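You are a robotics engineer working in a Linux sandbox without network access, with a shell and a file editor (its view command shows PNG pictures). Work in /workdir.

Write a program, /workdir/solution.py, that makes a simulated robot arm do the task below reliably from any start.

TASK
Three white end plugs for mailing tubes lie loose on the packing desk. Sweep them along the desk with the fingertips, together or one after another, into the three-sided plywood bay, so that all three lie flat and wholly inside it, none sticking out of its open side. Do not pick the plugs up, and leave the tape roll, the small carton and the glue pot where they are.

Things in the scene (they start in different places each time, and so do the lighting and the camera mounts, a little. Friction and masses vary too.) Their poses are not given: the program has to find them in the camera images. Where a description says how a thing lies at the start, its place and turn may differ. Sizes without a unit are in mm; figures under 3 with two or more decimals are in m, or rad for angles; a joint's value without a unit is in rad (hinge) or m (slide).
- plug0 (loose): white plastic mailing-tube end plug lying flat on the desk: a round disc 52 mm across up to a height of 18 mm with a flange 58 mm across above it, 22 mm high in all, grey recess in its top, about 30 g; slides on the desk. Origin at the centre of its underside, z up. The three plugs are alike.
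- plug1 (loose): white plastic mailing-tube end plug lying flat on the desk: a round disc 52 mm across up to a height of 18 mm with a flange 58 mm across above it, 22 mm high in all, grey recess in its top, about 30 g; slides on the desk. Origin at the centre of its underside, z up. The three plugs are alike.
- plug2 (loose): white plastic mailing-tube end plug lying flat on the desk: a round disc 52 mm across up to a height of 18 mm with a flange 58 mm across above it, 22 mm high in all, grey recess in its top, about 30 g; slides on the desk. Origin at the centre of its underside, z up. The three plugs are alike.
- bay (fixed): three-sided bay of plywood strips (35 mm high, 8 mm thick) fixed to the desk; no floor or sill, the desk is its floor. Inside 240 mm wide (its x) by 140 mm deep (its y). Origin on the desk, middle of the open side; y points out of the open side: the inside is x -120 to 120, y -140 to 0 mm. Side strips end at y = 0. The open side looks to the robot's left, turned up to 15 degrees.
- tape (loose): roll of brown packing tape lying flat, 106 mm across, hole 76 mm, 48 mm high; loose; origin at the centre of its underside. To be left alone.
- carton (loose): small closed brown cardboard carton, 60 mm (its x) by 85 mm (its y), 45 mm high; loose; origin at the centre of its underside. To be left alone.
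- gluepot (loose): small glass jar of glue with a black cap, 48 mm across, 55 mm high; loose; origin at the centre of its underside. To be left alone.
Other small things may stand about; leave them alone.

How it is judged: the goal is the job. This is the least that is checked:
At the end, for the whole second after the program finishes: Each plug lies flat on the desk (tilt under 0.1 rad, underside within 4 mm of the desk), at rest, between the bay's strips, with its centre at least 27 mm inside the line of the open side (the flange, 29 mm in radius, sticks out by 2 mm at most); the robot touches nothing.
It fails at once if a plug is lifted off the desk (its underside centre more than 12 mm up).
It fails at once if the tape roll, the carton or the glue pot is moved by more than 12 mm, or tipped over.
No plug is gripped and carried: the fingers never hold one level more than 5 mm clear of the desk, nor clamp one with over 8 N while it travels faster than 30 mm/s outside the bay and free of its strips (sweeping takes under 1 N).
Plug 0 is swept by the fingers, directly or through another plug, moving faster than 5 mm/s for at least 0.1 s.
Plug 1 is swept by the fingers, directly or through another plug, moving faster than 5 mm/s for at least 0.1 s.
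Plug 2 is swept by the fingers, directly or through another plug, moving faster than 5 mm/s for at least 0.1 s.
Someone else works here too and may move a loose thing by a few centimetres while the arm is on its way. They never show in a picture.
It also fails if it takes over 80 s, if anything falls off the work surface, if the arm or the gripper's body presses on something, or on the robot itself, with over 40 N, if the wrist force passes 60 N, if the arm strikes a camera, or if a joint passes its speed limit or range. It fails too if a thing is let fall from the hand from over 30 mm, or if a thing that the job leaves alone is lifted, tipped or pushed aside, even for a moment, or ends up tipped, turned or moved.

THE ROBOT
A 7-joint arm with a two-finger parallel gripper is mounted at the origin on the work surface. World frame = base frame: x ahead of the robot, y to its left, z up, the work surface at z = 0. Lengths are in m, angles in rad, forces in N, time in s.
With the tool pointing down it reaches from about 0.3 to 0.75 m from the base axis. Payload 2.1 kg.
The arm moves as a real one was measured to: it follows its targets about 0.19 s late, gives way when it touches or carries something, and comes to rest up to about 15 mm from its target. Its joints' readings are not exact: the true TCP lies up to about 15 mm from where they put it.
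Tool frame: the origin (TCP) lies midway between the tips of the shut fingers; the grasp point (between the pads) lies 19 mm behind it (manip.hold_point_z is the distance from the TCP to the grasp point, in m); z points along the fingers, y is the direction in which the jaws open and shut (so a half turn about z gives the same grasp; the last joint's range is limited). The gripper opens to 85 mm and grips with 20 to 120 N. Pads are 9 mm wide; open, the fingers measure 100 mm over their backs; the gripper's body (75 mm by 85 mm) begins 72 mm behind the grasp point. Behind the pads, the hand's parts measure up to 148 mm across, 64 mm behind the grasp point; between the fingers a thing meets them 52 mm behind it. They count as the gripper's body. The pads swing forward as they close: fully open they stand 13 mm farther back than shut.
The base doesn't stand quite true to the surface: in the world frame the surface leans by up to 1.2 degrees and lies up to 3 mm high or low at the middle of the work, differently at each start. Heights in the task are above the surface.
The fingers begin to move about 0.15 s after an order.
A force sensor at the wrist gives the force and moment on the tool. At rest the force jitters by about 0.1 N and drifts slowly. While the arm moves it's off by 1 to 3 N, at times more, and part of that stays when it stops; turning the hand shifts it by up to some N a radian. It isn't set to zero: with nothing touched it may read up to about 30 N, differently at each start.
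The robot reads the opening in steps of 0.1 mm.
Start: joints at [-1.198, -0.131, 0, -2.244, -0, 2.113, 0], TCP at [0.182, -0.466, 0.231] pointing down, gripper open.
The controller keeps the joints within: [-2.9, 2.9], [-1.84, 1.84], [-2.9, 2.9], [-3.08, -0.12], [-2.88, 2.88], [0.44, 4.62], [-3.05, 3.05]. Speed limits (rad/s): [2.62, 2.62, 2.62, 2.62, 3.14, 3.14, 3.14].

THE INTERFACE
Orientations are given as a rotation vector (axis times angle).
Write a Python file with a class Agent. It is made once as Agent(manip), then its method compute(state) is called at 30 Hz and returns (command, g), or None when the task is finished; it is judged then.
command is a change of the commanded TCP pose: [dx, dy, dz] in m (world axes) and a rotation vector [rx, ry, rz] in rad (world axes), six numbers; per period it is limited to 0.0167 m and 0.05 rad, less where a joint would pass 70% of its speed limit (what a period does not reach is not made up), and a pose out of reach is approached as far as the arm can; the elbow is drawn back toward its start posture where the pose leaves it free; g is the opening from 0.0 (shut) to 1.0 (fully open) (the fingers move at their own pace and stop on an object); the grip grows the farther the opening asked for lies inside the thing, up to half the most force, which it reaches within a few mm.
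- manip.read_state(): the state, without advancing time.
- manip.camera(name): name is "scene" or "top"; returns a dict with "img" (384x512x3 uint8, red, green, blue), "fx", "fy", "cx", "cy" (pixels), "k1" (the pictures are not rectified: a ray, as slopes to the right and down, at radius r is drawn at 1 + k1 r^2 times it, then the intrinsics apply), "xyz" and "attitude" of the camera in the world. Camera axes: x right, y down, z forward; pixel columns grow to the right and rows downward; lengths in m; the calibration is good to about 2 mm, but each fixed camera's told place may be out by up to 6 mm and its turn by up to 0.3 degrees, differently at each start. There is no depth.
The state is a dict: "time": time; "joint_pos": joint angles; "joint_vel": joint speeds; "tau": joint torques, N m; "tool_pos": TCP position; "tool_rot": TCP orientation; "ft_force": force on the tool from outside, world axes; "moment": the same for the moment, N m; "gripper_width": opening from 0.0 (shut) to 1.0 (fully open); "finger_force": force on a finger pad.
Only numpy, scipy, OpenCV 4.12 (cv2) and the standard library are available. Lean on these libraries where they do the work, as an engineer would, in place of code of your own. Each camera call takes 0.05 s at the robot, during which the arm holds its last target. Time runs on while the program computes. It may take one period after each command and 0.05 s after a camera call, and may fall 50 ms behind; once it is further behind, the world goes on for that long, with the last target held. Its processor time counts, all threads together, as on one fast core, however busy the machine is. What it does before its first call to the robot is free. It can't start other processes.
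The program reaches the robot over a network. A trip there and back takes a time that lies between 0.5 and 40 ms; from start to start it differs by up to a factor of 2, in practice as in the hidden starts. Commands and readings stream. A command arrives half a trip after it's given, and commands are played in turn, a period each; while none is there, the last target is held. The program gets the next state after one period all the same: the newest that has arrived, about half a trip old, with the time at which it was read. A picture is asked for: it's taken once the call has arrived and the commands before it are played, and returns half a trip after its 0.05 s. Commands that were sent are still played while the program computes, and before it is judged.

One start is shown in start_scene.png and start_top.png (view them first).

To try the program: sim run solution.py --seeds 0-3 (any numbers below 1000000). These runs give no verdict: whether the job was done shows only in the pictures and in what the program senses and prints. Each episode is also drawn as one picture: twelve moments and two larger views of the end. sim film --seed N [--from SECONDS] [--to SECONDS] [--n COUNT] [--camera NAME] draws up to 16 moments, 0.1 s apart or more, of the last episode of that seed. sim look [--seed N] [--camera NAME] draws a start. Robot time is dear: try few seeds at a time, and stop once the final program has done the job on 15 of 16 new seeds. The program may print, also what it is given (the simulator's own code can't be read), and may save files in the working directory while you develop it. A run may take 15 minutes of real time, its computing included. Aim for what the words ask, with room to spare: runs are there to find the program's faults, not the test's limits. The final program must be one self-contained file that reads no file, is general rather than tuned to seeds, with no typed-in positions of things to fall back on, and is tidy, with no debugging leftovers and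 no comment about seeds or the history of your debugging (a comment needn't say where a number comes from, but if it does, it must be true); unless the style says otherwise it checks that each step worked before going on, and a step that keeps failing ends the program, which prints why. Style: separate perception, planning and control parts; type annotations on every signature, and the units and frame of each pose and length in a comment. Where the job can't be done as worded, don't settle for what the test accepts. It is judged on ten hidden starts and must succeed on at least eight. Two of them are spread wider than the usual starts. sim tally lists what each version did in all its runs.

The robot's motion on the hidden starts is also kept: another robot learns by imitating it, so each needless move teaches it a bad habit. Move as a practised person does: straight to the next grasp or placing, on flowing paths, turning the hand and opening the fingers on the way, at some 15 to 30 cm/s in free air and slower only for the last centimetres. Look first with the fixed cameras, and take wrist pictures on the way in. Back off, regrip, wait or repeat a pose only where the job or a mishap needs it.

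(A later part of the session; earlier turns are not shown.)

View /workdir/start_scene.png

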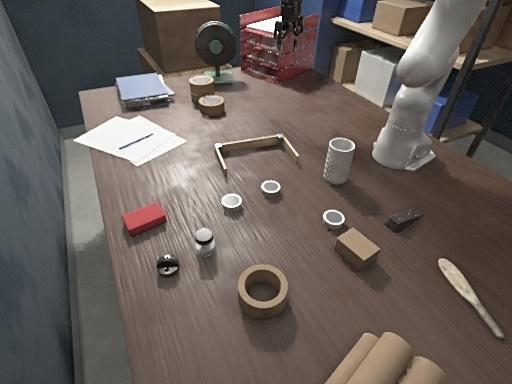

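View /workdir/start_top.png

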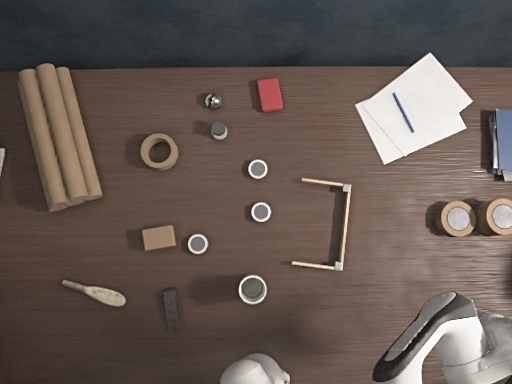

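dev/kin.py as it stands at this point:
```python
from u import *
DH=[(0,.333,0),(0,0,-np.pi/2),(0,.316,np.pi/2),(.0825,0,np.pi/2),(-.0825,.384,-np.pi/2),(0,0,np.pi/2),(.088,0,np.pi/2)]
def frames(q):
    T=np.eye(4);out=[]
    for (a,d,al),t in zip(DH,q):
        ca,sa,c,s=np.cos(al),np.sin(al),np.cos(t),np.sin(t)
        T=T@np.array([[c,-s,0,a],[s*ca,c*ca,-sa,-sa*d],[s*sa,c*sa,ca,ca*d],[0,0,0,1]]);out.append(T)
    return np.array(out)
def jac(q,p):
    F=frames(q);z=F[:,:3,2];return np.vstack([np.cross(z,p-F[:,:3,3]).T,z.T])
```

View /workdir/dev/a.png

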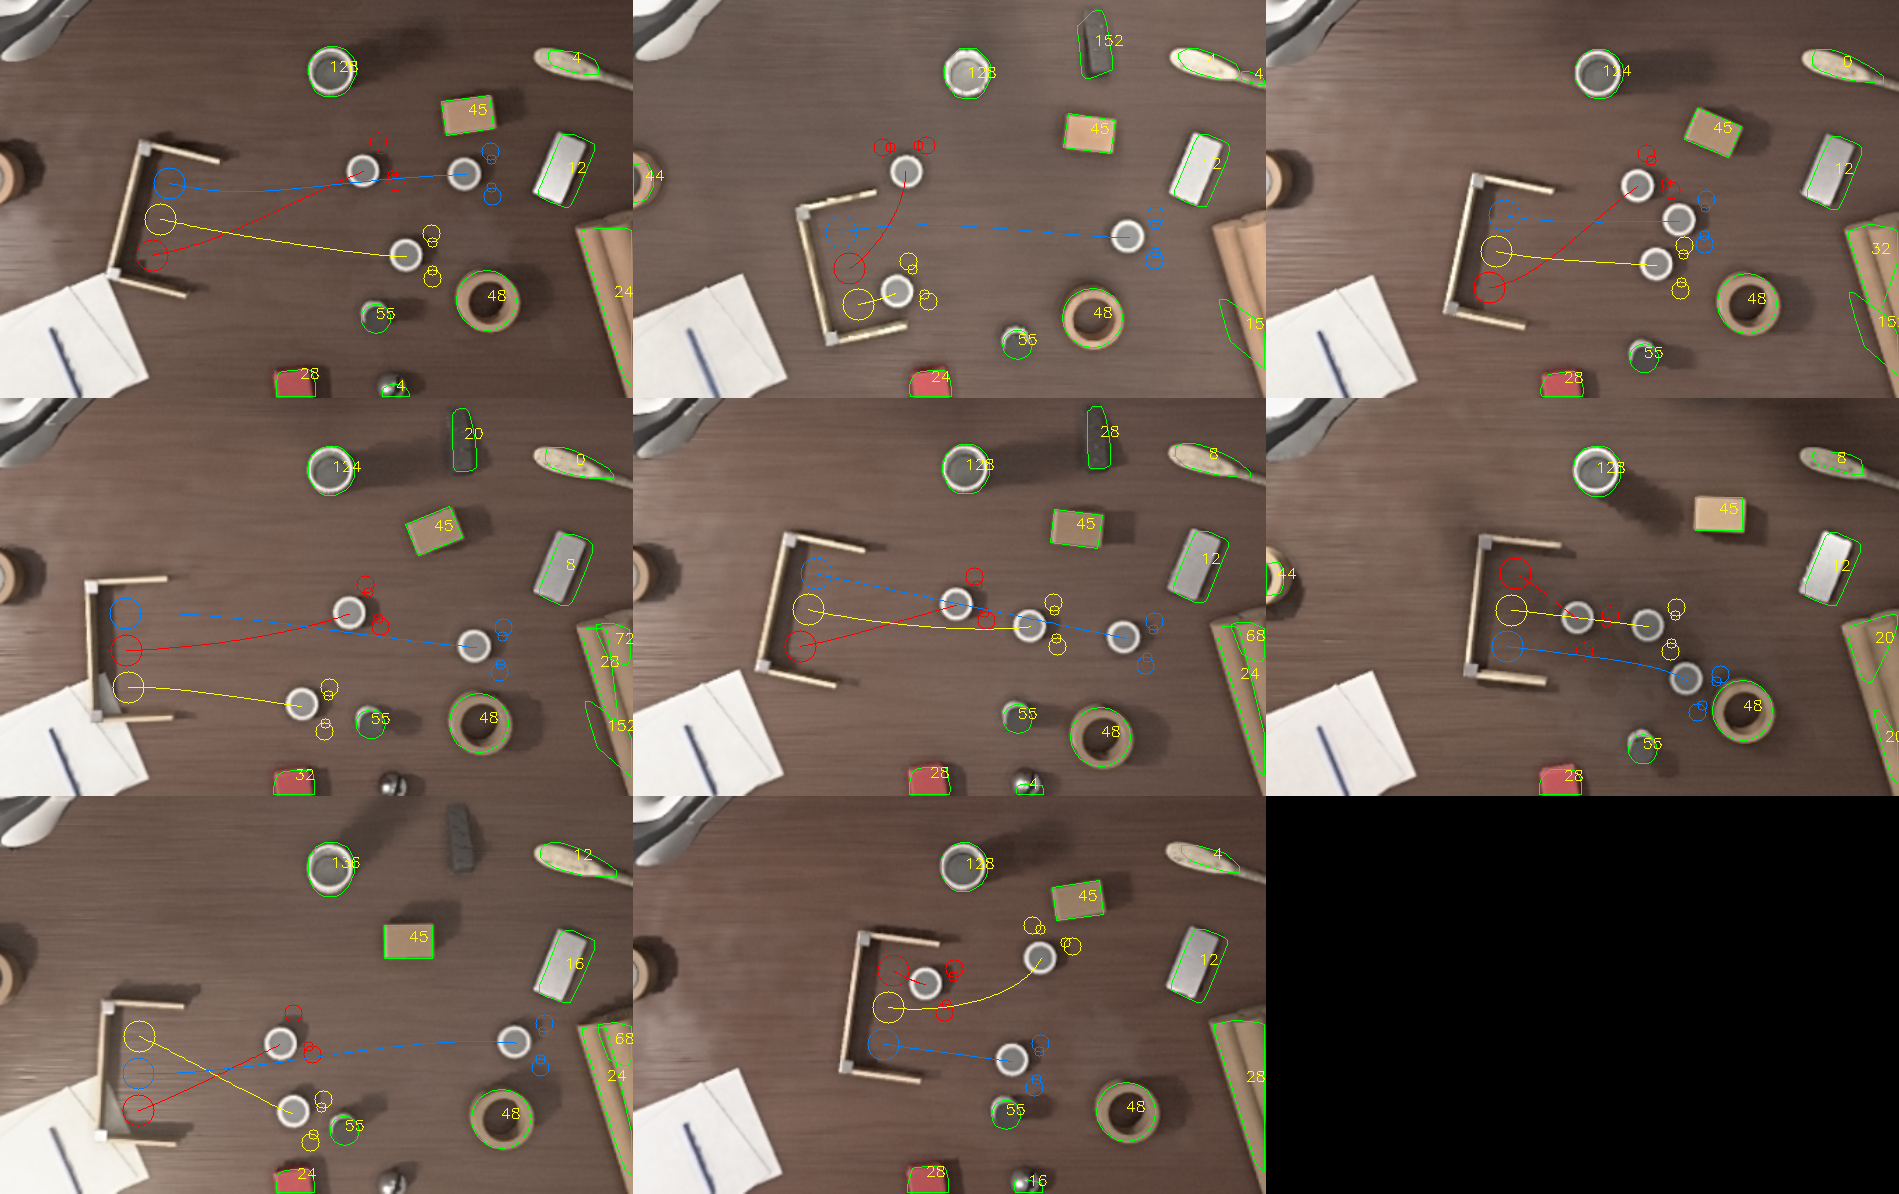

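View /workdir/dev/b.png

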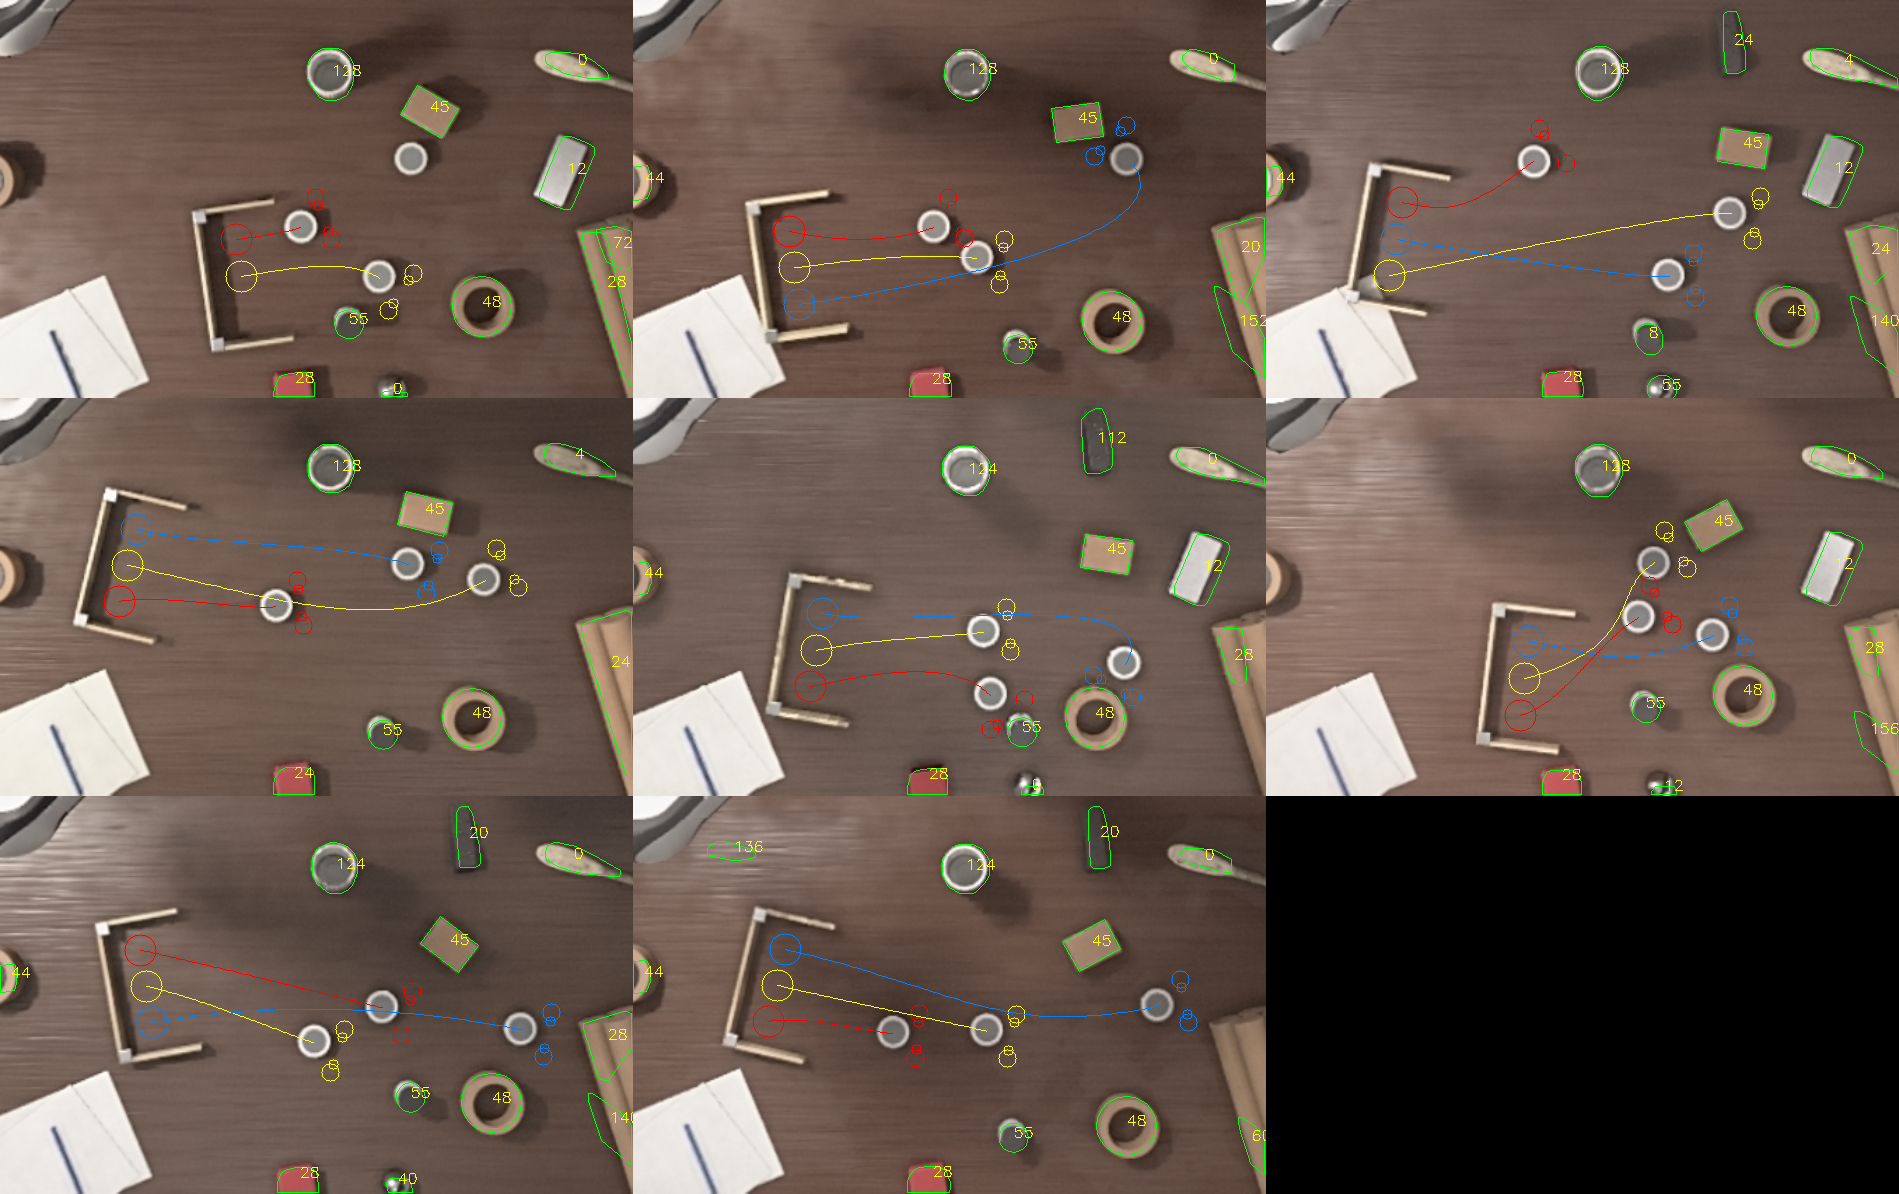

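```bash
cd /workdir/dev; cat > t8.py <<'E'
from kin import *
log,pics=pickle.load(open('data/e1.pkl','rb'));o=[]
for i,ax,off in ((7,1,0),(1,1,0),(8,1,0),(6,0,.026),(6,0,.045)):
    p=pics[i];c=p['scene'];Rm=R.from_rotvec(p['st']['tool_rot']).as_matrix()
    a,h=np.meshgrid(np.arange(-80,80,.4)*1e-3,np.arange(130,-20,-.4)*1e-3)
    P=p['st']['tool_pos']+[-.002,.002,-.003]+a[...,None]*Rm[:,ax]-h[...,None]*Rm[:,2]+off*Rm[:,1]*np.sign(Rm[0,1])
    v=cv2.remap(c['img'],proj(c,P).astype(np.float32),None,cv2.INTER_CUBIC)[...,::-1]
    v=np.clip(v*1.7,0,255).astype(np.uint8)
    for k in range(0,400,25):
        for m in range(0,375,25): cv2.circle(v,(k,m),1,(0,0,255) if k==200 or m==325 else (0,255,0),-1)
    o.append(cv2.resize(v,None,fx=1.5,fy=1.5))
o.append(o[0]*0)
cv2.imwrite('a.png',np.vstack([np.hstack(o[:3]),np.hstack(o[3:])]))
E
python3 t8.py
```

View /workdir/dev/a.png

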